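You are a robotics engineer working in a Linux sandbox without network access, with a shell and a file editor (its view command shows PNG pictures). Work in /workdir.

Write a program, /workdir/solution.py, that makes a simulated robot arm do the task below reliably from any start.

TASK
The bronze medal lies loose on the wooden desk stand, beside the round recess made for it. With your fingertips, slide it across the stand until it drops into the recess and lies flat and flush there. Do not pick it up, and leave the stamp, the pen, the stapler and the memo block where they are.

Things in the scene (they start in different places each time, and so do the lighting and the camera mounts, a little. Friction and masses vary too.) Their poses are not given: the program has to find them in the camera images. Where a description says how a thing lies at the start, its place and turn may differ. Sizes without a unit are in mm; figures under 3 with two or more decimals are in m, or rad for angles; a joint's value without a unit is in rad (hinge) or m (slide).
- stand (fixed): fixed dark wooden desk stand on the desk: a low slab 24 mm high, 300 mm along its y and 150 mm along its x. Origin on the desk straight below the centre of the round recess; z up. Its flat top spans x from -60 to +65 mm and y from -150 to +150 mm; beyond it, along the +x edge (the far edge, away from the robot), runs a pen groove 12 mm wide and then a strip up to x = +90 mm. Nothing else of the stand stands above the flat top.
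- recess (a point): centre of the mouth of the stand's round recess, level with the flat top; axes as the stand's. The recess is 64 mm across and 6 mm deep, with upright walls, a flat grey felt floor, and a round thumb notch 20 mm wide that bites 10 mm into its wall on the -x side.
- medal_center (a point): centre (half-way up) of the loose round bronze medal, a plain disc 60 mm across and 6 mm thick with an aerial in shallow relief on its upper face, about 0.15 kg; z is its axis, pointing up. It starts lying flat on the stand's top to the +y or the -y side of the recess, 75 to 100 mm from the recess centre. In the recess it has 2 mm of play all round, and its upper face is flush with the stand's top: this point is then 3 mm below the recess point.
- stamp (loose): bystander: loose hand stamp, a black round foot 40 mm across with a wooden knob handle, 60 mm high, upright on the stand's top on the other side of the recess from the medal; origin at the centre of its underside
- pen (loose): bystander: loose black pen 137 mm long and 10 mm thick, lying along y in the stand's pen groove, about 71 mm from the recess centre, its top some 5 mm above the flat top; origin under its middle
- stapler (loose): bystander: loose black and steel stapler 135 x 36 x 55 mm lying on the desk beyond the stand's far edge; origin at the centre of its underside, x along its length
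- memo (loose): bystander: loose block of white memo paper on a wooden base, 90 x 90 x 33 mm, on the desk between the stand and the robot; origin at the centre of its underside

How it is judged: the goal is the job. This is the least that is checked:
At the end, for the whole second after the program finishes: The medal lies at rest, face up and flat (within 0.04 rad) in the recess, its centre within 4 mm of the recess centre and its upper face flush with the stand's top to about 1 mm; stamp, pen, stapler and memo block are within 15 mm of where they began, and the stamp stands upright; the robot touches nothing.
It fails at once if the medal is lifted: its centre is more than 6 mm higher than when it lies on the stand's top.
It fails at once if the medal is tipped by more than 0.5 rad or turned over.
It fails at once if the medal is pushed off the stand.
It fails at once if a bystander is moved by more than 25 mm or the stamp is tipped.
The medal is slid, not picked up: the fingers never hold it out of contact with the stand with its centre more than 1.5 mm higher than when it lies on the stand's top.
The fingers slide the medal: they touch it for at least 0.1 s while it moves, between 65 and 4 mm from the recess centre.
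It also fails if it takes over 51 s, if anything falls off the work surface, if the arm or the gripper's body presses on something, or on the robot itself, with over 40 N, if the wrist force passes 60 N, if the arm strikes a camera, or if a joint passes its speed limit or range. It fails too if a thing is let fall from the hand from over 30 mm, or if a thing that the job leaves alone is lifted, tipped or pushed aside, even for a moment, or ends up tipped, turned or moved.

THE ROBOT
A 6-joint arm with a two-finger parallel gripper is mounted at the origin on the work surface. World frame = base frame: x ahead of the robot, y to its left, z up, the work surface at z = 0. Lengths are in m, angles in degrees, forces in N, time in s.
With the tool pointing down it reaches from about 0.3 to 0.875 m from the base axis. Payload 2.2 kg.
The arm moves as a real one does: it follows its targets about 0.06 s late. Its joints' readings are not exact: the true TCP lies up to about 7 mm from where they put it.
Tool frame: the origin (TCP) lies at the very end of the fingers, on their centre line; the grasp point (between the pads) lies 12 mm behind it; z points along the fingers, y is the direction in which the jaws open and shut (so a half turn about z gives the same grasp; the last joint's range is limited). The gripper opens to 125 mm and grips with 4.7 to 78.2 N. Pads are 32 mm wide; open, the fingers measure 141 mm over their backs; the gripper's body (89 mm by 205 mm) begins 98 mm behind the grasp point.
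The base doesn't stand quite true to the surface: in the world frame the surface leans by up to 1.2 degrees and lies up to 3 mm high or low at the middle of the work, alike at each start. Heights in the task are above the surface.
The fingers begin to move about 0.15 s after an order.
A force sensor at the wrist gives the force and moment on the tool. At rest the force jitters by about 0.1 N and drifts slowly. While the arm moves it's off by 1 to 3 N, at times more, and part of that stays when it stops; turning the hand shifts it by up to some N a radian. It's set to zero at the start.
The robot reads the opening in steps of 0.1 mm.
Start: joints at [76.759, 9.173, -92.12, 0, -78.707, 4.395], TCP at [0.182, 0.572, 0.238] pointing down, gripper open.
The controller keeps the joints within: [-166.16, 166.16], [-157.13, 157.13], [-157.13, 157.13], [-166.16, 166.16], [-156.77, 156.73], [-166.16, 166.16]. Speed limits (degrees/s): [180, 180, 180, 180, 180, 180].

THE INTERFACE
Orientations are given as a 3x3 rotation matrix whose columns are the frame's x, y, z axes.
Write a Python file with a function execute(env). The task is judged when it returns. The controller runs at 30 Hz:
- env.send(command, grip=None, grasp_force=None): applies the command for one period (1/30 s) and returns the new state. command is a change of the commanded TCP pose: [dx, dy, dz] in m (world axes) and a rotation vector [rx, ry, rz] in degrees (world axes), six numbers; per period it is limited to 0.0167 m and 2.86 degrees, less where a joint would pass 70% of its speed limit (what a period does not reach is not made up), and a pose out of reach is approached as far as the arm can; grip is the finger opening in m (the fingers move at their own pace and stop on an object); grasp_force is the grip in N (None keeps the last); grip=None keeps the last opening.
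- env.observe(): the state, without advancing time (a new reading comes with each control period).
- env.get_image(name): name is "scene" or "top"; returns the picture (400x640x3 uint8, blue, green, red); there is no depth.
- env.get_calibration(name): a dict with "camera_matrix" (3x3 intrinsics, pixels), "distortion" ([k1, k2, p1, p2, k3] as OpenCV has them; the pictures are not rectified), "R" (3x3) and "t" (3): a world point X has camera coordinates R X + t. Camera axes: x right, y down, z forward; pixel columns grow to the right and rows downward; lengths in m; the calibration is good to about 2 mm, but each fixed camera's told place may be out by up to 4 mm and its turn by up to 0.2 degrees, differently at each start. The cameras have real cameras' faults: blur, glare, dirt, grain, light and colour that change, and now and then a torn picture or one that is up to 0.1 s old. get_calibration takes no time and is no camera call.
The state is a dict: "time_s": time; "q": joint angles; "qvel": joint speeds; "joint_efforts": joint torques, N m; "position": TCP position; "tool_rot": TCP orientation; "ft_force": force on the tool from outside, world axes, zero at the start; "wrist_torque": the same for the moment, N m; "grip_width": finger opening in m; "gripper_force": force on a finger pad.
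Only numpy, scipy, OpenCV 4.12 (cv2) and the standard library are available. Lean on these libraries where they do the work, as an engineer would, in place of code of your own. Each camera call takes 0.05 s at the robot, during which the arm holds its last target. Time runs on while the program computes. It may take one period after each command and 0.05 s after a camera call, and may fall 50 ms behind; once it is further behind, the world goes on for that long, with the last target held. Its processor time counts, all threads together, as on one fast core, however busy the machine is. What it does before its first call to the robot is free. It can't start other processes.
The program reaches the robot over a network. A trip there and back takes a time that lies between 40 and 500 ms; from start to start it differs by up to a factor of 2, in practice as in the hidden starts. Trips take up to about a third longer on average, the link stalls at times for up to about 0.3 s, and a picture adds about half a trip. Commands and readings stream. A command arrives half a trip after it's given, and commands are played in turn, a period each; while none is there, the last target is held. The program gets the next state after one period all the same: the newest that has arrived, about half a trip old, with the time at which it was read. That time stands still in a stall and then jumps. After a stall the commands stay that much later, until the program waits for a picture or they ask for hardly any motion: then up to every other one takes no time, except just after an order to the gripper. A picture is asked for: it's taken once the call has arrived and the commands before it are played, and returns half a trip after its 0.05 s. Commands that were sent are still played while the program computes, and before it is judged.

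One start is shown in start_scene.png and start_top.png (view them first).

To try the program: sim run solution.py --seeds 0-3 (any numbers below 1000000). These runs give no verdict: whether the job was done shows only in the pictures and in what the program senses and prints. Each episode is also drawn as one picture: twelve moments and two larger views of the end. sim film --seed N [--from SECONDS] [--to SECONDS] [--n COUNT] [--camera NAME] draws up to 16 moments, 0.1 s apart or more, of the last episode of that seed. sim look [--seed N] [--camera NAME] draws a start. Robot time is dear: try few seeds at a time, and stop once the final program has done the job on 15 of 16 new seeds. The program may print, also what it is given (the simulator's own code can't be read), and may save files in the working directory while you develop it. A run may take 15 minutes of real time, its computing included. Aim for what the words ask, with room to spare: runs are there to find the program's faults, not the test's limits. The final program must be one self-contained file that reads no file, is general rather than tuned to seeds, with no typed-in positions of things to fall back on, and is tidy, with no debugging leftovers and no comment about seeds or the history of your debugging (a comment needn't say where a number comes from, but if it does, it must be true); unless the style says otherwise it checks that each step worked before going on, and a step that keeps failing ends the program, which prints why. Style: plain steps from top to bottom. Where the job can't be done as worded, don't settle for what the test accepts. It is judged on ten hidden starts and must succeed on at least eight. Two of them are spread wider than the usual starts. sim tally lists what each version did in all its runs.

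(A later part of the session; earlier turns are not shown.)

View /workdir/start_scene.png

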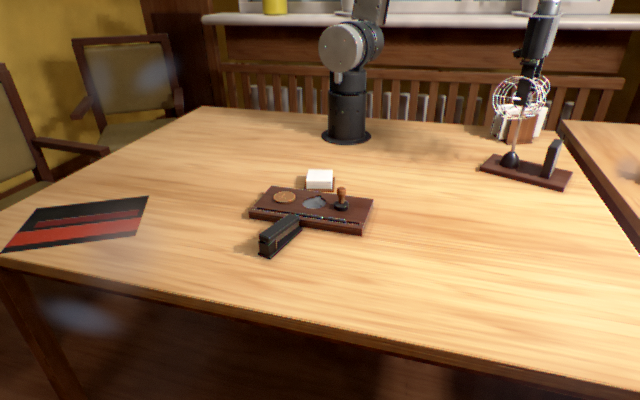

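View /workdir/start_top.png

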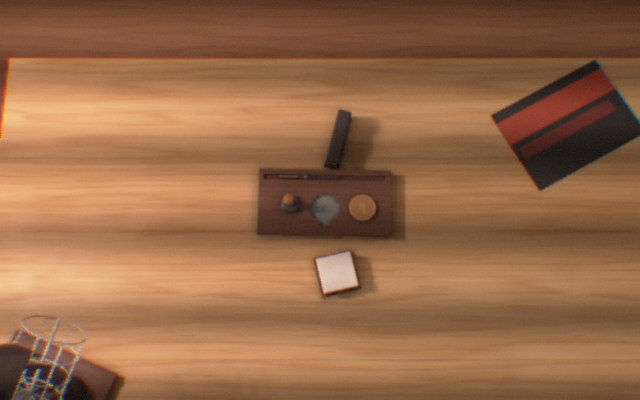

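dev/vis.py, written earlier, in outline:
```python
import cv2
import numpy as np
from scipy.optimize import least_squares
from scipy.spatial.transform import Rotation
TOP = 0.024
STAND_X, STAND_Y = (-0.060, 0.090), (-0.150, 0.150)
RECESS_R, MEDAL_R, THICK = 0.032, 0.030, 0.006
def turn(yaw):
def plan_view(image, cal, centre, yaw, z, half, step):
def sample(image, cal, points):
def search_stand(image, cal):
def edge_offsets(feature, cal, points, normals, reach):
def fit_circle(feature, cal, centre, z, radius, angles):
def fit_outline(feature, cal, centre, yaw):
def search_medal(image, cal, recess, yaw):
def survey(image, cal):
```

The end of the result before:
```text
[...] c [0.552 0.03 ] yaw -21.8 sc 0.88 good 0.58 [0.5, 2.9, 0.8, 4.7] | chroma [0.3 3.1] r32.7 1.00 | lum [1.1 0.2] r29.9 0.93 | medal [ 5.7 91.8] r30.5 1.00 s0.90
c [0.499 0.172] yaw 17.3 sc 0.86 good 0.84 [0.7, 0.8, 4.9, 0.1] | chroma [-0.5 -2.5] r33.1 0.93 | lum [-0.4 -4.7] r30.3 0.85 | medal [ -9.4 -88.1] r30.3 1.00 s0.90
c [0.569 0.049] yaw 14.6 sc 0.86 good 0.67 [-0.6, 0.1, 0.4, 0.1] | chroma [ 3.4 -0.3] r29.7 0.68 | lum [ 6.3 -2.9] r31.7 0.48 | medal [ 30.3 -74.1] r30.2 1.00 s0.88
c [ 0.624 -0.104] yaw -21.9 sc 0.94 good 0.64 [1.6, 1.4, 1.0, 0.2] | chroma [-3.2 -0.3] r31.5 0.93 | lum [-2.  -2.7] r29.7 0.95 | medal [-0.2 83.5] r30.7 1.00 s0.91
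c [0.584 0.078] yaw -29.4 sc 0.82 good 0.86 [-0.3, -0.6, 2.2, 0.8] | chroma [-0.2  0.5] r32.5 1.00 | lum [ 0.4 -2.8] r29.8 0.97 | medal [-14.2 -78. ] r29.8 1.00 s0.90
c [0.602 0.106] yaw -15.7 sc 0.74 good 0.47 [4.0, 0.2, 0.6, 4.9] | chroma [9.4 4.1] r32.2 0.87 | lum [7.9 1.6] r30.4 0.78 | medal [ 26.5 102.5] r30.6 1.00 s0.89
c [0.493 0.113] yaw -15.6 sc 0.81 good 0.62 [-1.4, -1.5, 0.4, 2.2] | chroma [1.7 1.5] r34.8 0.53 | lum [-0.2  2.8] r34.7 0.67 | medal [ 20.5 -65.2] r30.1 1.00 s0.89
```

```bash
cd /workdir; cat > dev/t2.py <<'E'
import sys,glob,pickle,time;sys.path.insert(0,'dev')
from vis import *
D=[pickle.load(open(f,'rb')) for f in sorted(glob.glob('data/g_*'))]
S=[(np.median(d['top'],0).astype(np.float32),d['top_cal']) for d in D]+[(cv2.imread(f'pics/look_{i}.png').astype(np.float32),D[0]['top_cal']) for i in (4,5,9,11,12,13)]
o=[]
for im,cal in S:
    c,yaw,m=survey(im,cal)
    v=plan_view(im,cal,c,yaw,TOP,(0.12,0.18),0.0005)
    v=(255*np.clip(v/np.percentile(v,95),0,1)**.7).astype(np.uint8)
    cv2.rectangle(v,(120,60),(420,660),(0,255,0),1);cv2.circle(v,(240,360),64,(0,255,0),1)
    o.append(v)
cv2.imwrite('pics/m.png',np.vstack([np.hstack(o[:4]),np.hstack(o[4:])]))
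E
python3 dev/t2.py >/dev/null
```

View /workdir/pics/m.png

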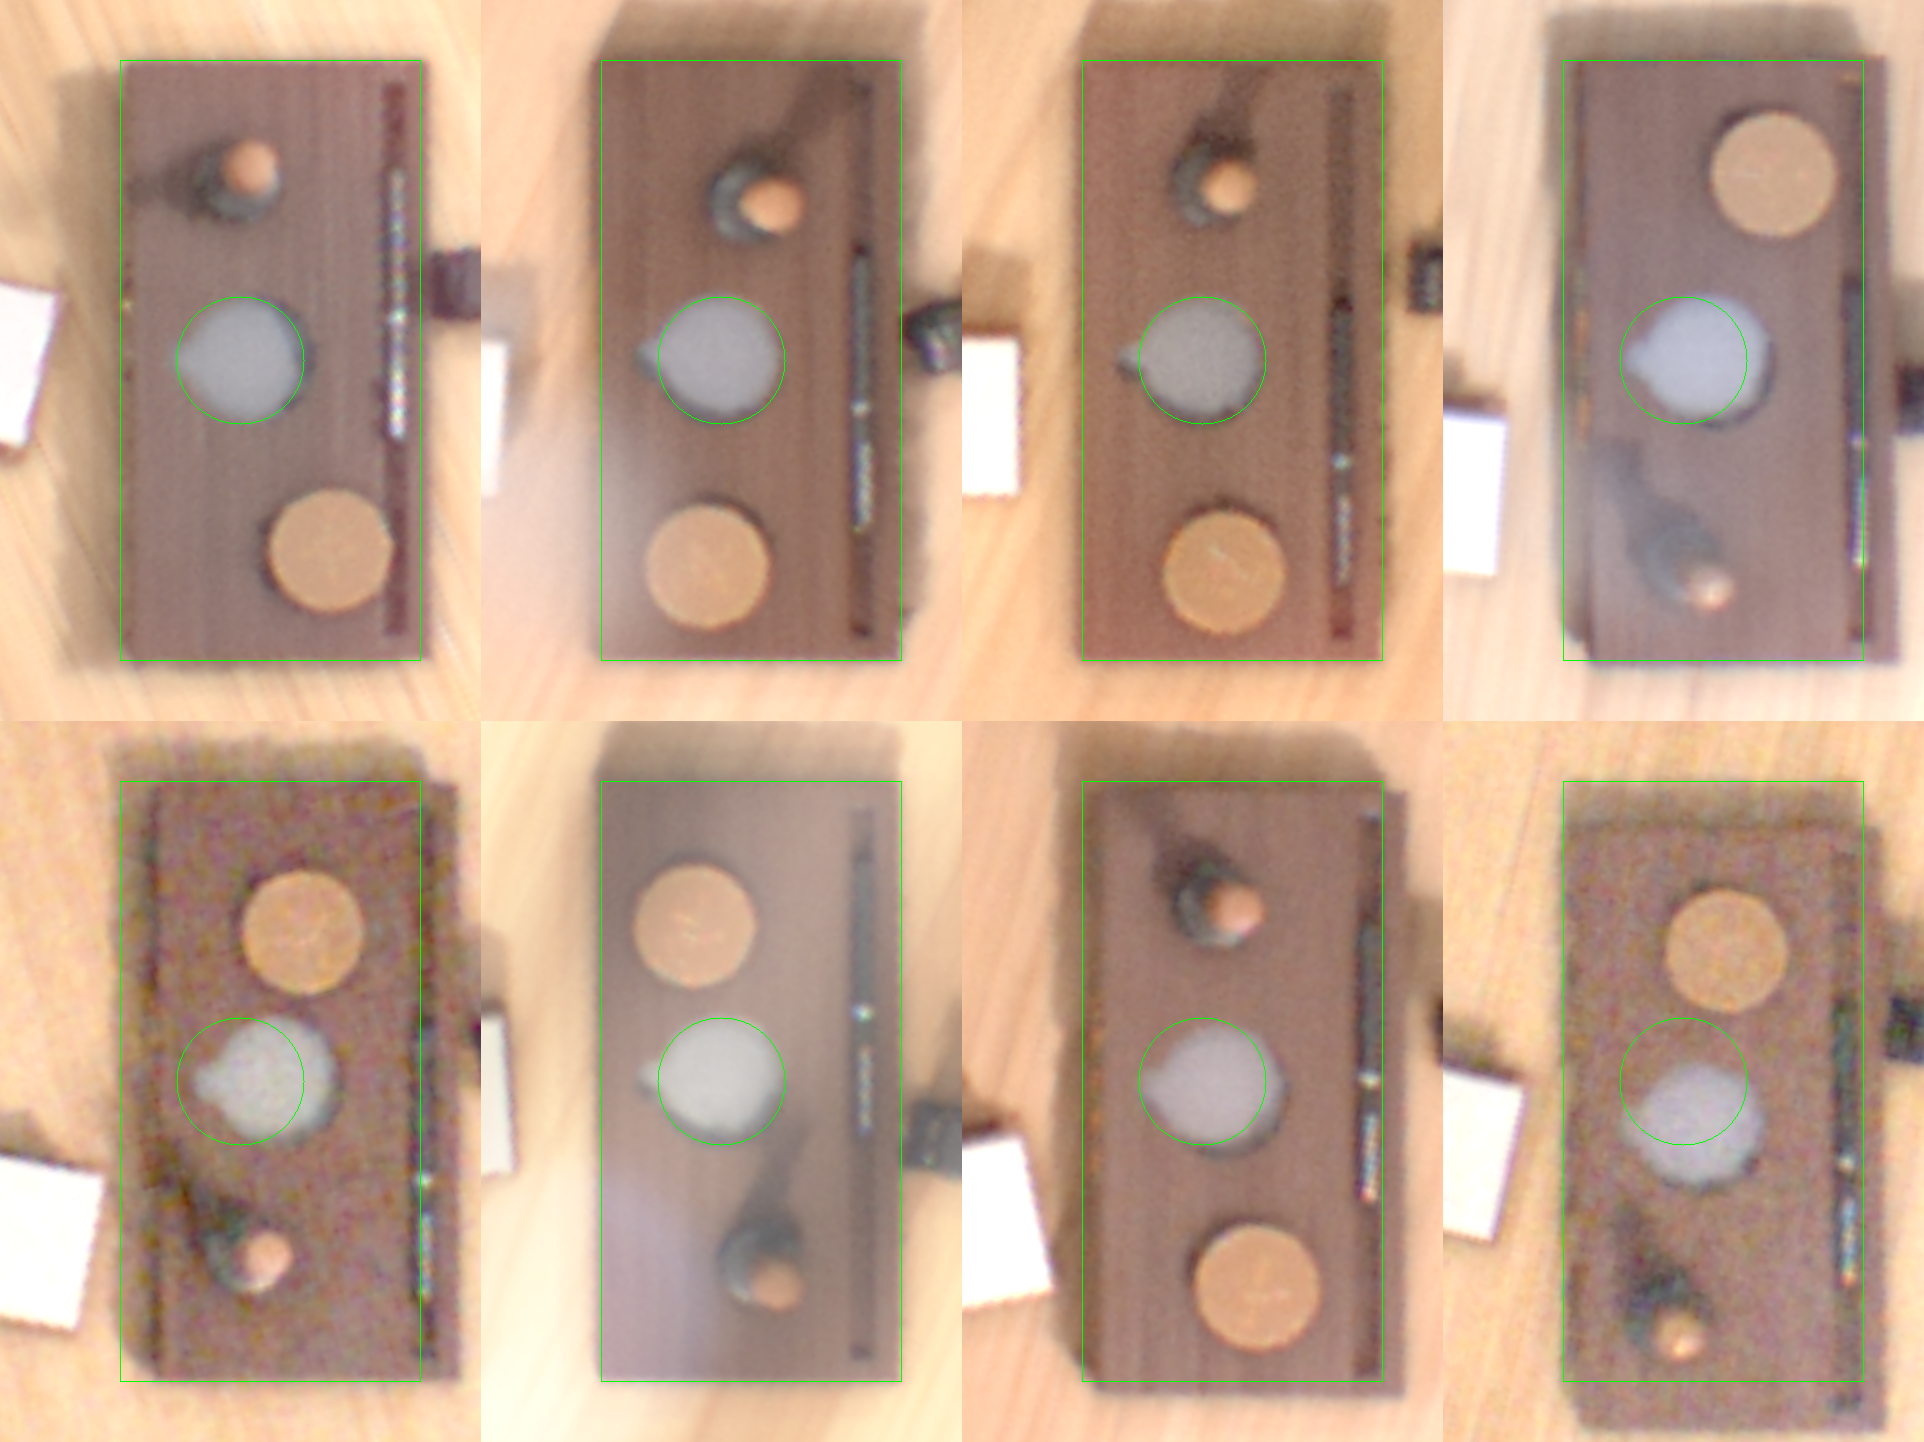

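```bash
cd /workdir; cat > dev/t3.py <<'E'
import sys,glob,pickle,time;sys.path.insert(0,'dev')
from vis import *
D=[pickle.load(open(f,'rb')) for f in sorted(glob.glob('data/g_*'))]
o=[]
for d in D:
  r=[]
  for n in('scene','top'):
    im=cv2.resize(np.median(d[n],0).astype(np.uint8),None,fx=1.5,fy=1.5);c=d[n+'_cal']
    def P(p):
        return tuple(int(1.5*k) for k in cv2.projectPoints(np.array([p],float),cv2.Rodrigues(c['R'])[0],c['t'],c['camera_matrix'],c['distortion'])[0].ravel())
    cv2.circle(im,P(d['s']['position']),4,(0,255,0),1)
    for x in np.arange(0,1,.1):
      for y in np.arange(-.6,.81,.1): cv2.circle(im,P([x,y,0]),3 if abs(y)<.01 or abs(x-.5)<.01 else 1,(255,0,0),-1)
    r.append(im)
  o.append(np.hstack(r))
cv2.imwrite('pics/m.png',np.vstack(o))
E
python3 dev/t3.py
```

View /workdir/pics/m.png

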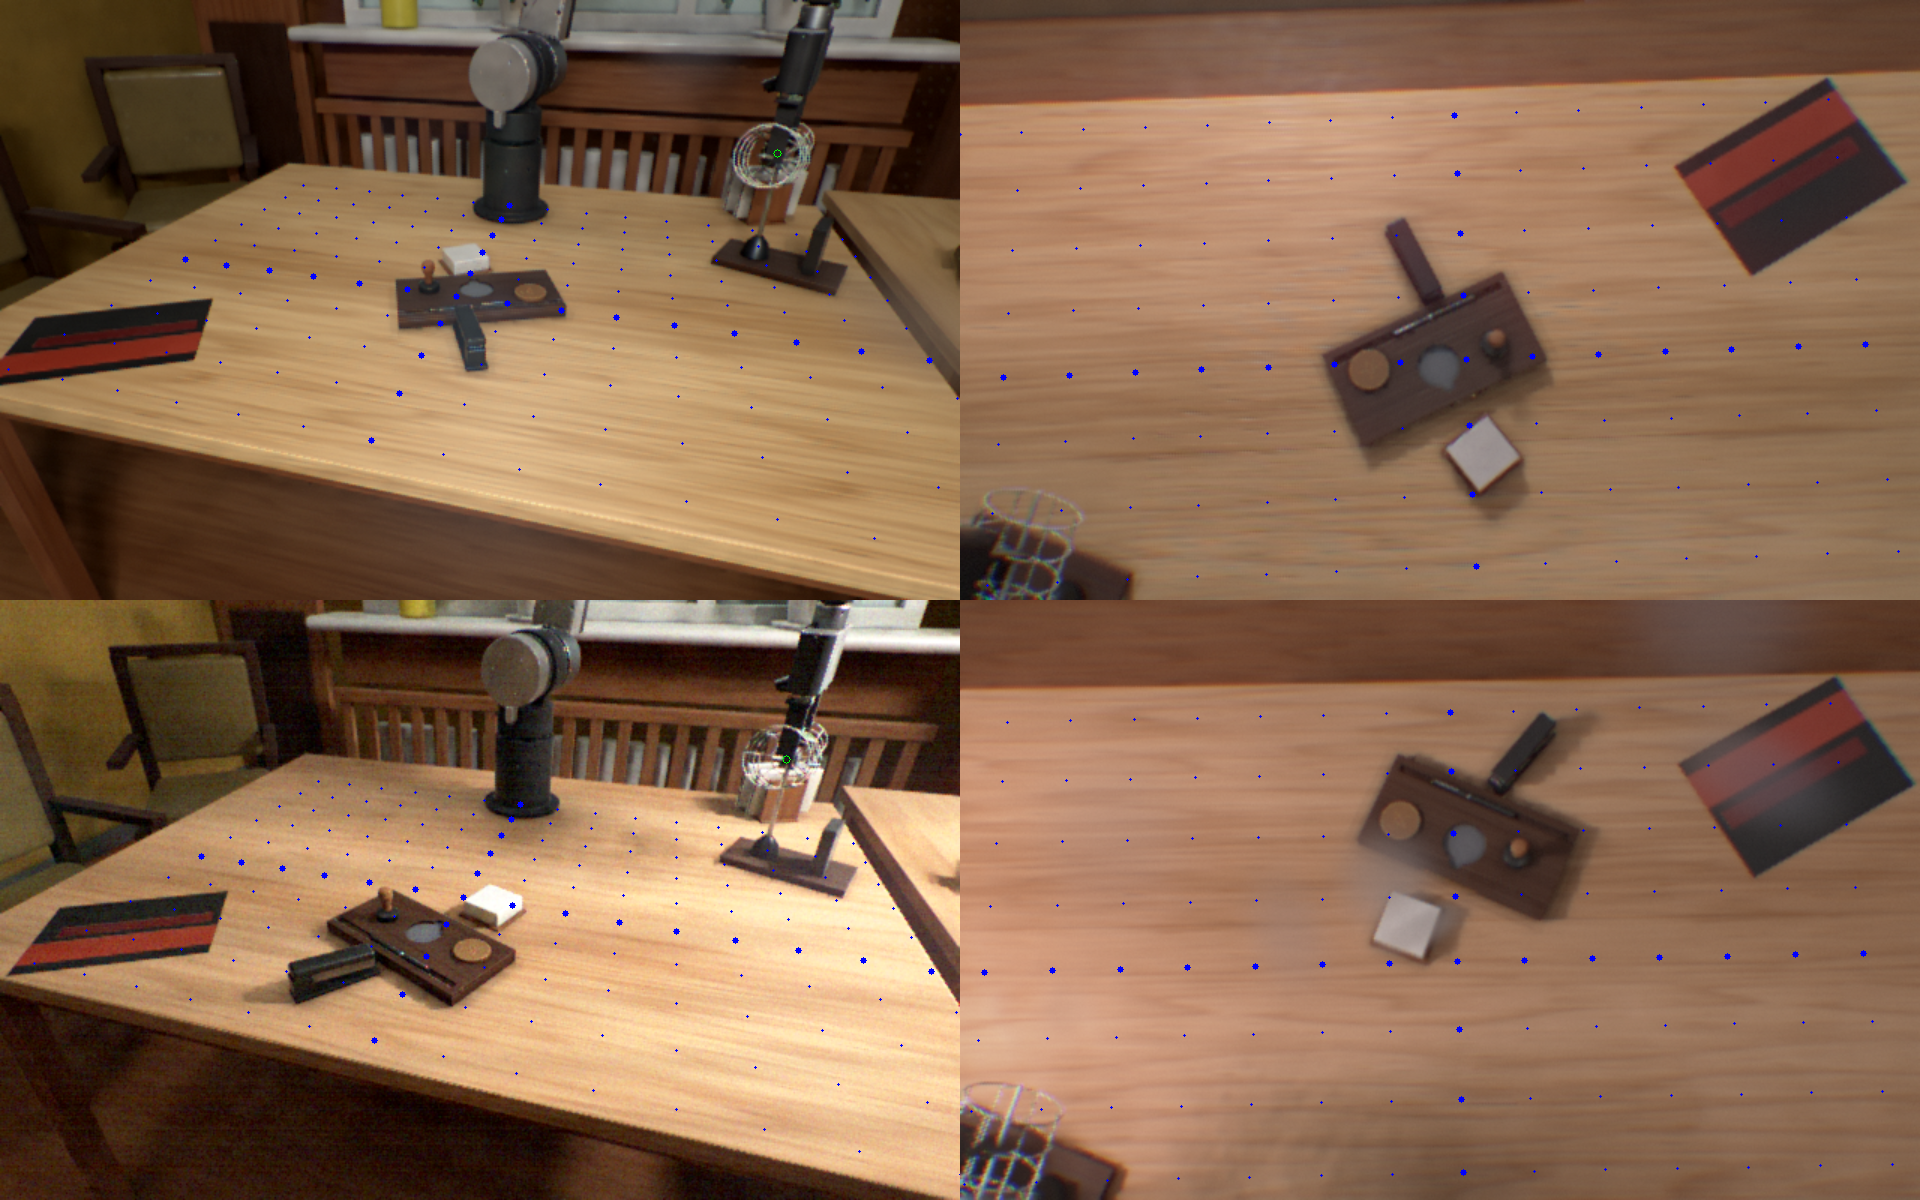

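```bash
cd /workdir; cat dev/vis.py > dev/explore.py; cat >> dev/explore.py <<'E'

import pickle,time
def execute(env):
    cal=env.get_calibration('top'); D={'cal':{n:env.get_calibration(n) for n in('top','scene')},'im':[],'log':[]}
    im=np.median([env.get_image('top') for _ in range(3)],0).astype(np.float32)
    c,yaw,m=survey(im,cal)
    s=env.observe(); cmd=s['position'].copy(); Rc=Rotation.from_matrix(s['tool_rot'])
    n=[0]
    def send(d,r=(0,0,0),grip=0.0):
        nonlocal cmd,Rc
        s=env.send(np.r_[d,r],grip=grip,grasp_force=30); cmd=cmd+d; Rc=Rotation.from_rotvec(r,degrees=True)*Rc
        D['log'].append(np.r_[s['time_s'],cmd,s['position'],s['ft_force'],s['wrist_torque'],s['grip_width']]); return s
    def move(p,R=None,v=0.25):
        d=p-cmd; r=np.zeros(3) if R is None else (R*Rc.inv()).as_rotvec(degrees=True)
        N=int(max(np.linalg.norm(d)/v,np.linalg.norm(r)/45,0.3)*30*1.5)
        for w in np.diff(0.5-0.5*np.cos(np.linspace(0,np.pi,N+1))): send(d*w,r*w)
    def wait(k):
        for _ in range(k): s=send(np.zeros(3))
        return s
    def snap():
        D['im'].append(({n:env.get_image(n) for n in('top','scene')},wait(1)))
    def ori(u):
        y=np.r_[u,0]*(1 if u[1]<0 else -1); z=np.array([0,0,-1.]); return Rotation.from_matrix(np.c_[np.cross(y,z),y,z])
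    u=(c-m)/np.linalg.norm(c-m)
    move(cmd+[0,-0.12,0.06])
    move(np.r_[m,0.15],ori(u)); move(np.r_[m,0.045]); s=wait(25); print(cmd,s['position'],s['tool_rot'],s['q']); snap()
    f0=s['ft_force']
    while cmd[2]>0.015:
        s=send(np.array([0,0,-0.003/30]))
        if s['ft_force'][2]-f0[2]>4:break
    s=wait(25);print(cmd,s['position'],s['ft_force']-f0); snap()
    move(cmd+[0,0,.02]); move(np.r_[m,0.06],ori(np.array([-u[1],u[0]]))); wait(15); snap()
    move(np.r_[m,0.2],ori(u)); wait(10); snap()
    pickle.dump(D,open('/workdir/data/e_%d.pkl'%(time.time()*1000),'wb'))
E
sim run dev/explore.py --seeds 4; python3 -c "
import pickle,glob,cv2,numpy as np
np.set_printoptions(suppress=True,precision=2,linewidth=200)
D=pickle.load(open(sorted(glob.glob('data/e_*'))[-1],'rb'))
L=np.array(D['log']);L[:,1:7]*=1e3
print(L[::6,:10])
o=[]
for im,s in D['im']:
  r=[]
  for n in('scene','top'):
    c=D['cal'][n];p=cv2.projectPoints(s['position'][None],cv2.Rodrigues(c['R'])[0],c['t'],c['camera_matrix'],c['distortion'])[0].ravel()
    a=cv2.resize(cv2.getRectSubPix(im[n],(100,130),(p[0],p[1]-(35 if n=='scene' else -25))),None,fx=5,fy=5,interpolation=cv2.INTER_CUBIC)
    cv2.circle(a,(250,325+(175 if n=='scene' else -125)),3,(0,255,0),-1);r.append(a)
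  o.append(np.vstack(r))
cv2.imwrite('pics/m.png',np.hstack(o))
"; ls pics
```

View /workdir/pics/m.png

```text
seed 4: ran (25.47 s, 0.25 s of it while the program computed)
  peaks (forces smoothed over 0.04 s; joint_speed as a share of its limit): {'wrist_N': 7.95, 'joint_speed': 0.27}
  printed:
    c [0.589 0.028] yaw -22.6 sc 0.85 good 0.44 [3.7, 0.7, 0.7, 3.7] | chroma [-4.4  5.2] r31.5 0.82 | lum [-3.4  2.2] r29.7 1.00 | medal [  4.5 110.6] r30.0 1.00 s0.90
    [0.636131  0.1282599 0.045    ] [0.63856812 0.13322149 0.05102958] [[ 9.06856656e-01 -4.21324680e-01  9.82441874e-03]
     [-4.21288734e-01 -9.06909403e-01 -5.58010618e-03]
     [ 1.12608942e-02  9.21439502e-04 -9.99936170e-01]] [ 16.10359641  24.88278135 -93.9160287   -0.53101833 -60.75009032
      41.27920242]
    [0.636131  0.1282599 0.0219   ] [0.63808832 0.13321618 0.0286589 ] [-2.53239181  0.29587571  7.79518551]
seed 4 drawn, picture: /workdir/pics/film_3_4.png
1 run
[[  0.82 179.78 566.52 ...   0.16   0.11  -0.  ]
 [  1.02 179.78 543.56 ...   0.3    1.88  -1.39]
 [  1.23 179.78 499.21 ...   0.31   0.8   -0.65]
 ...
 [ 23.08 636.13 128.26 ...  -0.29   0.6   -0.05]
 [ 23.29 636.13 128.26 ...   0.15   0.91   0.08]
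 [ 23.49 636.13 128.26 ...   0.1    0.57  -0.06]]
film_3_4.png
look_1.png
look_10.png
look_11.png
look_12.png
look_13.png
look_2.png
look_3.png
look_4.png
look_5.png
look_6.png
look_7.png
look_8.png
look_9.png
m.png
z.png
```

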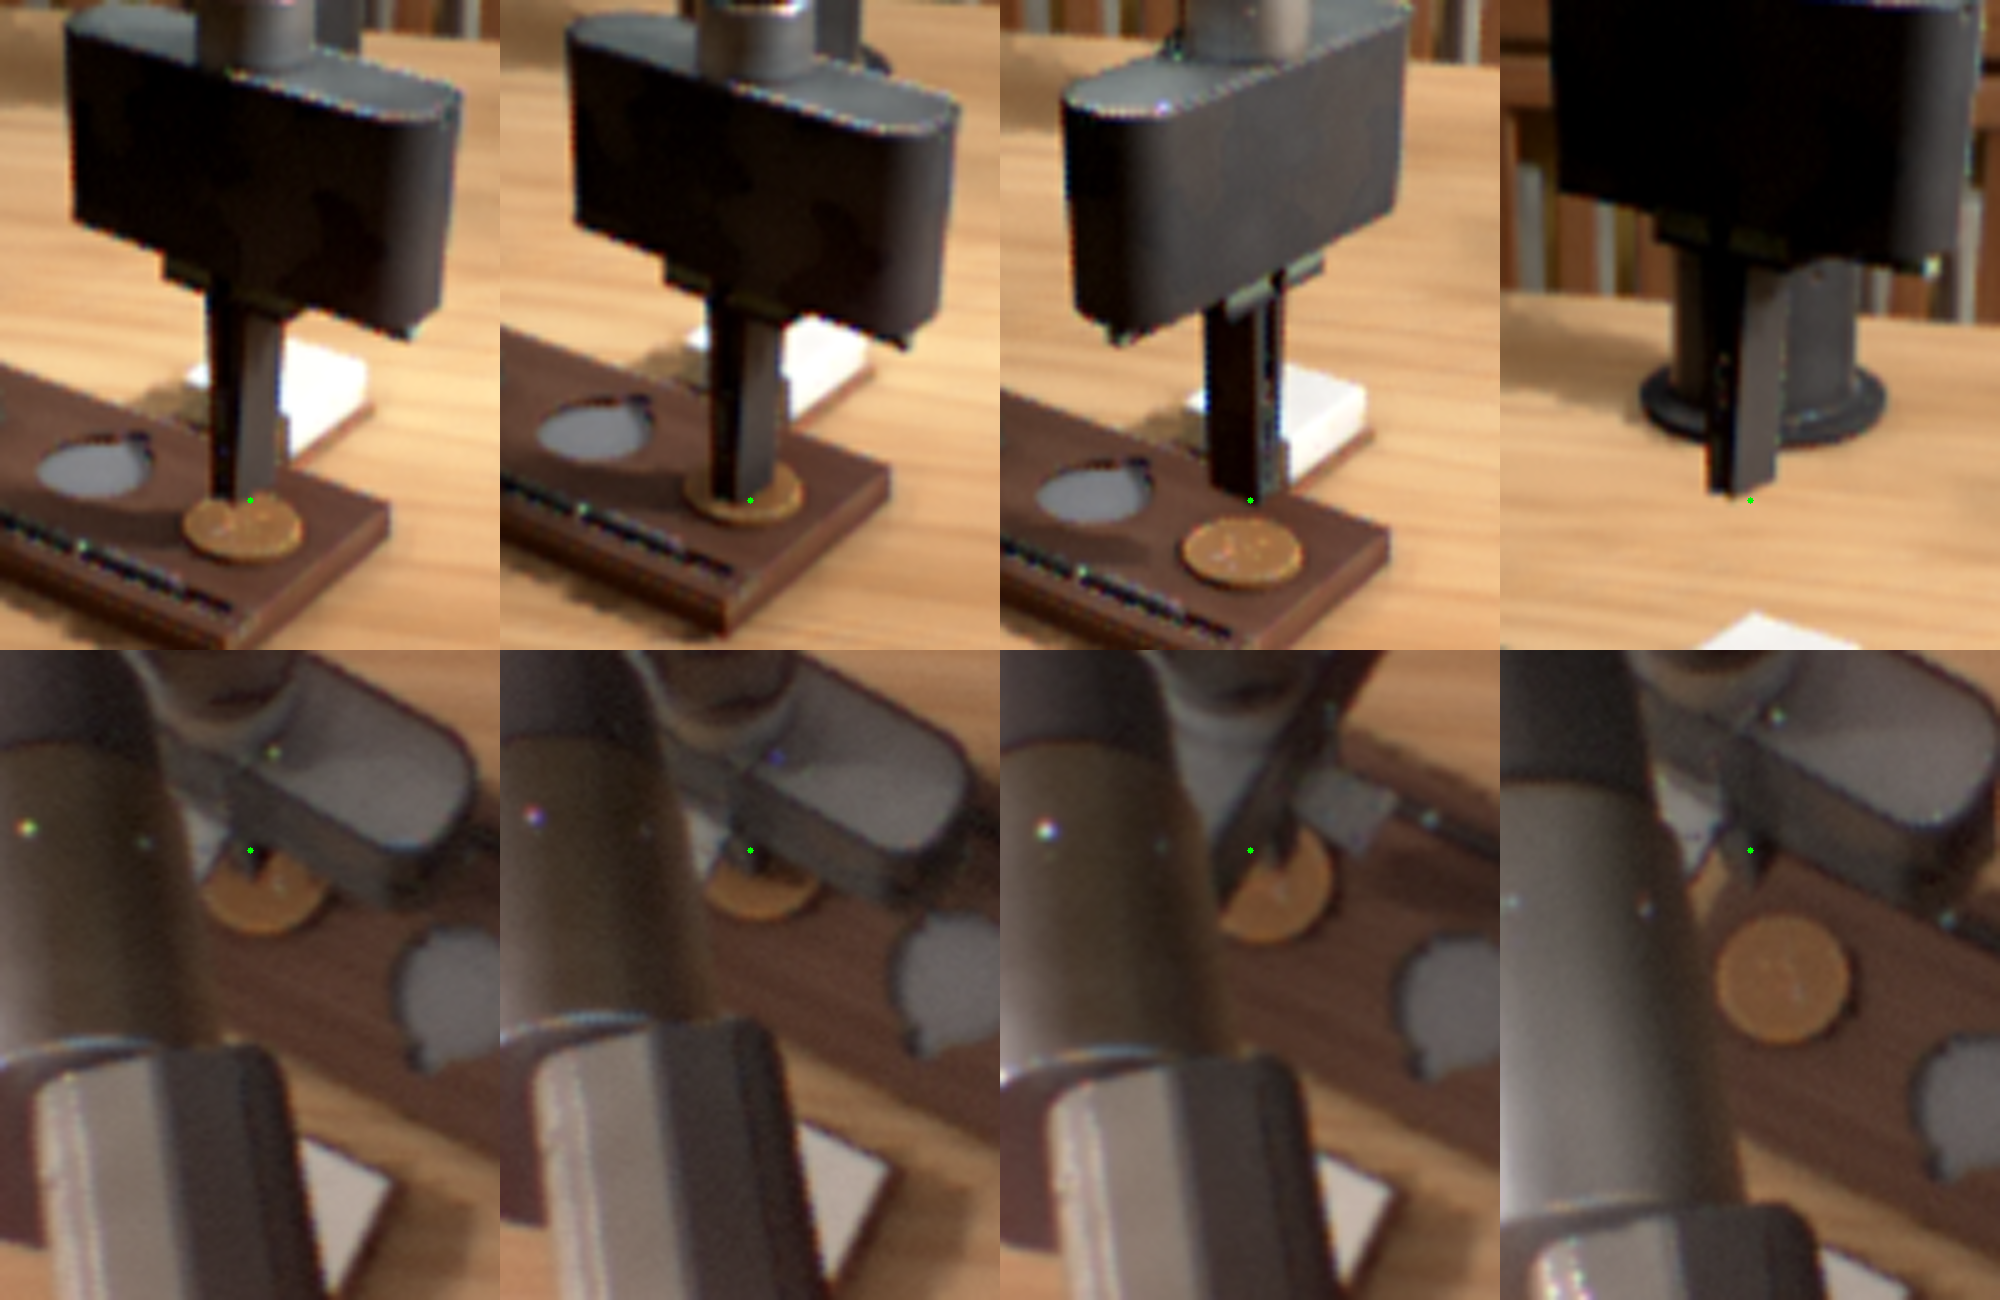

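```bash
cd /workdir; python3 -c "
import pickle,glob,cv2,numpy as np
np.set_printoptions(suppress=True,precision=2,linewidth=200,threshold=100000)
D=pickle.load(open(sorted(glob.glob('data/e_*'))[-1],'rb'))
L=np.array(D['log']);L[:,1:7]*=1e3
M=np.c_[L[:,0],L[:,1:4],L[:,4:7]-L[:,1:4],L[:,7:10],L[:,13]*1e3]
print(M[::8]); i=L[:,3].argmin(); print(M[i-25:i+20])
for im,s in D['im']: print(s['tool_rot'][:,2],s['q'])
"
```

View /workdir/pics/film_3_4.png

```text
[[  0.82 179.78 566.52 233.11   0.     0.51  -0.26   0.16   0.11  -0.   125.01]
 [  1.07 179.78 530.   251.37  -0.2   33.37 -14.79   0.24   2.28  -0.7  123.03]
 [  1.33 179.78 470.51 281.12   0.6   47.88 -17.63   0.65   0.3    0.09  58.76]
 [  1.62 179.89 446.96 292.82   0.73  17.05  -0.53  -0.08  -1.19   0.84   0.94]
 [  1.89 188.33 441.07 290.18  -6.71   9.34   8.18  -0.27  -0.4   -0.43   0.42]
 [  2.13 209.77 426.09 283.47 -17.9   17.88  10.52  -0.58   0.52   0.17   0.42]
 [  2.42 242.96 402.9  273.08 -25.57  23.88  14.11  -0.36   0.25  -0.23   0.42]
 [  2.69 285.93 372.89 259.63 -31.95  28.32  16.3   -0.07   0.38   0.31   0.42]
 [  2.96 336.12 337.83 243.91 -37.24  32.16  18.93  -0.39   1.85   0.04   0.42]
 [  3.21 390.57 299.79 226.87 -43.67  36.45  20.8    1.05   1.04   0.65   0.42]
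 [  3.49 446.05 261.04 209.5  -42.    33.24  18.12  -0.09   0.99   0.01   0.42]
 [  3.76 499.28 223.86 192.84 -40.19  31.7   17.15   0.05   0.75   0.24   0.42]
 [  3.97 547.09 190.46 177.87 -46.9   36.19  18.86  -0.05  -0.34  -0.77   0.42]
 [  4.29 586.66 162.82 165.49 -53.74  42.73  22.29  -1.76   2.22   0.29   0.42]
 [  4.56 615.64 142.57 156.41 -41.39  34.31  17.99   0.25   1.22  -1.1    0.42]
 [  4.83 632.32 130.92 151.19 -24.13  22.74  13.23   0.84   0.48   0.78   0.42]
 [  5.08 636.13 128.26 146.83  -7.45  11.25  11.4    0.28   1.25  -0.21   0.42]
 [  5.36 636.13 128.26  88.38   1.84   4.85  67.16   0.27   0.69  -0.14   0.42]
 [  5.62 636.13 128.26  45.     4.64   5.62  78.96   0.12   0.71   0.48   0.42]
 [  5.89 636.13 128.26  45.     0.48   4.51  10.39  -0.06   0.18  -2.22   0.42]
 [  6.16 636.13 128.26  45.     2.18   4.9    5.77  -0.09   0.43  -0.42   0.42]
 [  6.42 636.13 128.26  45.     2.31   4.9    5.9    0.11   0.48  -0.24   0.42]
 [  7.11 636.13 128.26  44.4    2.48   4.72   6.61   0.26   0.45   0.06   0.42]
 [  7.38 636.13 128.26  43.6    2.14   4.63   6.73   0.27   0.6   -0.16   0.42]
 [  7.64 636.13 128.26  42.8    2.41   4.71   6.68   0.22   0.83   0.04   0.42]
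 [  7.89 636.13 128.26  42.     2.13   4.63   6.38   0.44   0.77  -0.18   0.42]
 [  8.18 636.13 128.26  41.2    2.02   4.7    6.21   0.2    0.65  -0.01   0.42]
 [  8.43 636.13 128.26  40.4    2.     4.69   6.21   0.32   0.78   0.03   0.42]
 [  8.7  636.13 128.26  39.6    1.99   4.69   6.2    0.35   0.69  -0.04   0.42]
 [  8.97 636.13 128.26  38.8    1.99   4.69   6.17   0.34   0.5    0.11   0.42]
 [  9.24 636.13 128.26  38.     1.99   4.7    6.17   0.41   0.59   0.19   0.42]
 [  9.5  636.13 128.26  37.2    1.99   4.7    6.2    0.25   0.5    0.19   0.42]
 [  9.78 636.13 128.26  36.4    1.99   4.7    6.17   0.3    0.46   0.22   0.42]
 [ 10.05 636.13 128.26  35.6    1.99   4.7    6.15   0.03   0.53   0.13   0.42]
 [ 10.31 636.13 128.26  34.8    1.99   4.7    6.17   0.28   0.54   0.13   0.42]
 [ 10.57 636.13 128.26  34.     1.99   4.7    6.17   0.15   0.59   0.22   0.42]
 [ 10.84 636.13 128.26  33.2    1.99   4.71   6.17   0.18   0.48   0.13   0.42]
 [ 11.1  636.13 128.26  32.4    1.99   4.71   6.2    0.15   0.71   0.14   0.42]
 [ 11.38 636.13 128.26  31.6    1.99   4.71   6.17   0.     0.73   0.17   0.42]
 [ 11.64 636.13 128.26  30.8    1.98   4.71   6.17   0.27   0.63   0.04   0.42]
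 [ 11.91 636.13 128.26  30.     1.98   4.71   6.17   0.15   0.61   0.19   0.42]
 [ 12.18 636.13 128.26  29.2    1.94   4.95   6.17   0.23   0.74   0.25   0.42]
 [ 12.45 636.13 128.26  28.4    1.93   4.94   6.14   0.28   0.64   0.08   0.42]
 [ 12.71 636.13 128.26  27.6    1.87   4.93   6.08   0.19   0.69   0.12   0.42]
 [ 12.97 636.13 128.26  26.8    1.93   4.94   6.19   0.19   0.64   0.32   0.42]
 [ 13.23 636.13 128.26  26.     1.93   4.95   6.19   0.2    0.72   0.23   0.42]
 [ 13.48 636.13 128.26  25.2    1.93   4.95   6.24   0.13   0.73   0.24   0.42]
 [ 13.78 636.13 128.26  24.4    1.93   4.95   6.17   0.12   0.7    0.12   0.42]
 [ 14.04 636.13 128.26  23.6    1.93   4.95   6.17   0.33   0.86   0.26   0.42]
 [ 14.3  636.13 128.26  22.8    1.93   4.95   6.19   0.19   0.65   0.05   0.42]
 [ 14.57 636.13 128.26  22.     1.95   4.95   6.7   -0.98   0.84   3.68   0.42]
 [ 14.84 636.13 128.26  21.9    1.96   4.96   6.76  -2.4    0.8    7.77   0.42]
 [ 15.11 636.13 128.26  21.9    1.96   4.96   6.76  -2.44   0.73   7.63   0.42]
 [ 15.37 636.13 128.26  21.9    1.96   4.95   6.76  -2.35   0.71   7.77   0.42]
 [ 16.07 636.13 128.26  28.35   1.96   4.96   0.31  -2.4    0.75   7.78   0.42]
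 [ 16.34 636.13 128.26  41.9   -0.15   4.22 -10.3   -0.55   0.28  -1.49   0.42]
 [ 16.61 636.13 128.26  42.25   2.99   5.18   6.28   0.7    0.6    0.71   0.42]
 [ 16.88 636.13 128.26  43.28   1.85   4.81   4.51  -0.15   0.75  -0.32   0.42]
 [ 17.14 636.13 128.26  44.89   1.67   4.56   3.32   0.03   0.61  -0.2    0.42]
 [ 17.41 636.13 128.26  46.98   1.89   4.51   3.04   0.19   0.22   0.05   0.42]
 [ 17.68 636.13 128.26  49.38   1.63   4.44   2.65   0.41   0.52  -0.05   0.42]
 [ 17.93 636.13 128.26  51.9    1.24   4.33   2.1   -0.03   0.87  -0.05   0.42]
 [ 18.22 636.13 128.26  54.34   1.35   4.35   2.42   0.1    0.02  -0.54   0.42]
 [ 18.48 636.13 128.26  56.52   1.36   4.35   2.6   -0.34   0.6    0.18   0.42]
 [ 18.74 636.13 128.26  58.27   1.35   4.34   3.01   0.     0.2   -0.19   0.42]
 [ 19.02 636.13 128.26  59.45   1.36   4.34   3.58   0.07   0.13  -0.02   0.42]
 [ 19.27 636.13 128.26  59.98   1.36   4.35   4.16  -0.02   0.03  -0.33   0.42]
 [ 19.53 636.13 128.26  60.     1.84   4.67   5.35  -0.08   0.05   0.09   0.42]
 [ 19.81 636.13 128.26  60.     1.92   4.74   5.56  -0.05   0.19  -0.11   0.42]
 [ 20.49 636.13 128.26  61.56   1.98   4.78   4.09  -0.16   0.07  -0.07   0.42]
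 [ 20.76 636.13 128.26  68.38   1.94   4.78   0.69  -0.18  -0.28  -0.27   0.42]
 [ 21.02 636.13 128.26  80.07   1.84   4.78  -2.9   -0.63   0.1   -0.1    0.42]
 [ 21.3  636.13 128.26  95.72   1.86   4.39  -5.02   0.16   0.31   0.04   0.42]
 [ 21.55 636.13 128.26 114.08   1.97   3.75  -7.73  -0.54   0.38  -0.19   0.42]
 [ 21.82 636.13 128.26 133.7    1.96   3.68  -7.81  -0.37   0.49  -0.38   0.42]
 [ 22.08 636.13 128.26 153.04   1.94   3.7   -8.01  -0.12   0.74   0.29   0.42]
 [ 22.36 636.13 128.26 170.54   1.92   3.72  -5.95   0.71   0.33  -0.58   0.42]
 [ 22.62 636.13 128.26 184.84   1.92   3.73  -3.58   0.08   0.72   0.37   0.42]
 [ 22.89 636.13 128.26 194.79   1.92   3.74  -0.47   0.27   0.02   0.13   0.42]
 [ 23.16 636.13 128.26 199.61   1.94   3.7    3.14   0.12   0.62   0.03   0.42]
 [ 23.42 636.13 128.26 200.     1.96   4.48   5.64   0.06   0.64  -0.1    0.42]]
[[ 13.78 636.13 128.26  24.4    1.93   4.95   6.17   0.12   0.7    0.12   0.42]
 [ 13.8  636.13 128.26  24.3    1.93   4.95   6.19   0.22   0.65   0.18   0.42]
 [ 13.85 636.13 128.26  24.2    1.93   4.95   6.14   0.24   0.66   0.19   0.42]
 [ 13.88 636.13 128.26  24.1    1.93   4.95   6.17   0.26   0.64   0.07   0.42]
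 [ 13.91 636.13 128.26  24.     1.93   4.95   6.17   0.2    0.63   0.12   0.42]
 [ 13.94 636.13 128.26  23.9    1.93   4.95   6.17   0.25   0.58   0.21   0.42]
 [ 13.97 636.13 128.26  23.8    1.93   4.95   6.17   0.23   0.83   0.27   0.42]
 [ 14.02 636.13 128.26  23.7    1.93   4.95   6.14   0.22   0.65   0.33   0.42]
 [ 14.04 636.13 128.26  23.6    1.93   4.95   6.17   0.33   0.86   0.26   0.42]
 [ 14.07 636.13 128.26  23.5    1.93   4.95   6.17   0.43   0.73   0.14   0.42]
 [ 14.12 636.13 128.26  23.4    1.93   4.95   6.14   0.32   0.66   0.12   0.42]
 [ 14.12 636.13 128.26  23.3    1.93   4.95   6.21   0.21   0.75   0.18   0.42]
 [ 14.18 636.13 128.26  23.2    1.93   4.95   6.17   0.41   0.66   0.19   0.42]
 [ 14.21 636.13 128.26  23.1    1.93   4.95   6.16   0.22   0.6    0.28   0.42]
 [ 14.24 636.13 128.26  23.     1.93   4.95   6.17   0.23   0.59   0.16   0.42]
 [ 14.28 636.13 128.26  22.9    1.93   4.95   6.17   0.21   0.7    0.18   0.42]
 [ 14.3  636.13 128.26  22.8    1.93   4.95   6.19   0.19   0.65   0.05   0.42]
 [ 14.34 636.13 128.26  22.7    1.93   4.95   6.16   0.16   0.59   0.11   0.42]
 [ 14.38 636.13 128.26  22.6    1.93   4.96   6.17   0.2    0.68   0.36   0.42]
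 [ 14.41 636.13 128.26  22.5    1.94   4.95   6.25   0.05   0.85   1.12   0.42]
 [ 14.44 636.13 128.26  22.4    1.94   4.95   6.34  -0.08   0.71   1.23   0.42]
 [ 14.47 636.13 128.26  22.3    1.94   4.95   6.43  -0.34   0.73   2.03   0.42]
 [ 14.51 636.13 128.26  22.2    1.94   4.95   6.52  -0.5    0.77   2.7    0.42]
 [ 14.53 636.13 128.26  22.1    1.95   4.95   6.61  -0.64   0.86   2.88   0.42]
 [ 14.57 636.13 128.26  22.     1.95   4.95   6.7   -0.98   0.84   3.68   0.42]
 [ 14.6  636.13 128.26  21.9    1.95   4.96   6.8   -1.2    0.76   4.04   0.42]
 [ 14.63 636.13 128.26  21.9    1.95   4.95   6.79  -1.46   0.87   4.93   0.42]
 [ 14.65 636.13 128.26  21.9    1.95   4.95   6.78  -1.65   0.8    5.22   0.42]
 [ 14.7  636.13 128.26  21.9    1.96   4.96   6.77  -2.06   0.72   6.36   0.42]
 [ 14.72 636.13 128.26  21.9    1.96   4.96   6.77  -2.2    0.74   6.83   0.42]
 [ 14.78 636.13 128.26  21.9    1.96   4.96   6.76  -2.36   0.65   7.61   0.42]
 [ 14.81 636.13 128.26  21.9    1.96   4.95   6.76  -2.43   0.75   7.74   0.42]
 [ 14.84 636.13 128.26  21.9    1.96   4.96   6.76  -2.4    0.8    7.77   0.42]
 [ 14.87 636.13 128.26  21.9    1.96   4.96   6.76  -2.4    0.74   7.82   0.42]
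 [ 14.9  636.13 128.26  21.9    1.96   4.96   6.76  -2.4    0.74   7.7    0.42]
 [ 14.94 636.13 128.26  21.9    1.96   4.96   6.76  -2.45   0.67   7.63   0.42]
 [ 14.97 636.13 128.26  21.9    1.96   4.96   6.76  -2.44   0.8    7.77   0.42]
 [ 15.01 636.13 128.26  21.9    1.96   4.96   6.76  -2.45   0.77   7.69   0.42]
 [ 15.04 636.13 128.26  21.9    1.96   4.96   6.76  -2.37   0.73   7.75   0.42]
 [ 15.07 636.13 128.26  21.9    1.96   4.96   6.76  -2.38   0.72   7.7    0.42]
 [ 15.11 636.13 128.26  21.9    1.96   4.96   6.76  -2.44   0.73   7.63   0.42]
 [ 15.14 636.13 128.26  21.9    1.96   4.95   6.76  -2.37   0.8    7.69   0.42]
 [ 15.18 636.13 128.26  21.9    1.96   4.96   6.76  -2.42   0.72   7.72   0.42]
 [ 15.22 636.13 128.26  21.9    1.96   4.96   6.76  -2.52   0.82   7.68   0.42]
 [ 15.24 636.13 128.26  21.9    1.96   4.96   6.76  -2.45   0.74   7.64   0.42]]
[ 0.01 -0.01 -1.  ] [ 16.1   24.88 -93.92  -0.53 -60.75  41.28]
[ 0.01 -0.01 -1.  ] [ 16.11  26.49 -94.43  -0.53 -58.73  41.3 ]
[ 0.01  0.01 -1.  ] [ 15.58  23.9  -93.38   0.44 -62.27 -49.69]
[ 0.01 -0.01 -1.  ] [ 16.09  16.96 -86.57  -0.46 -76.07  41.14]
```

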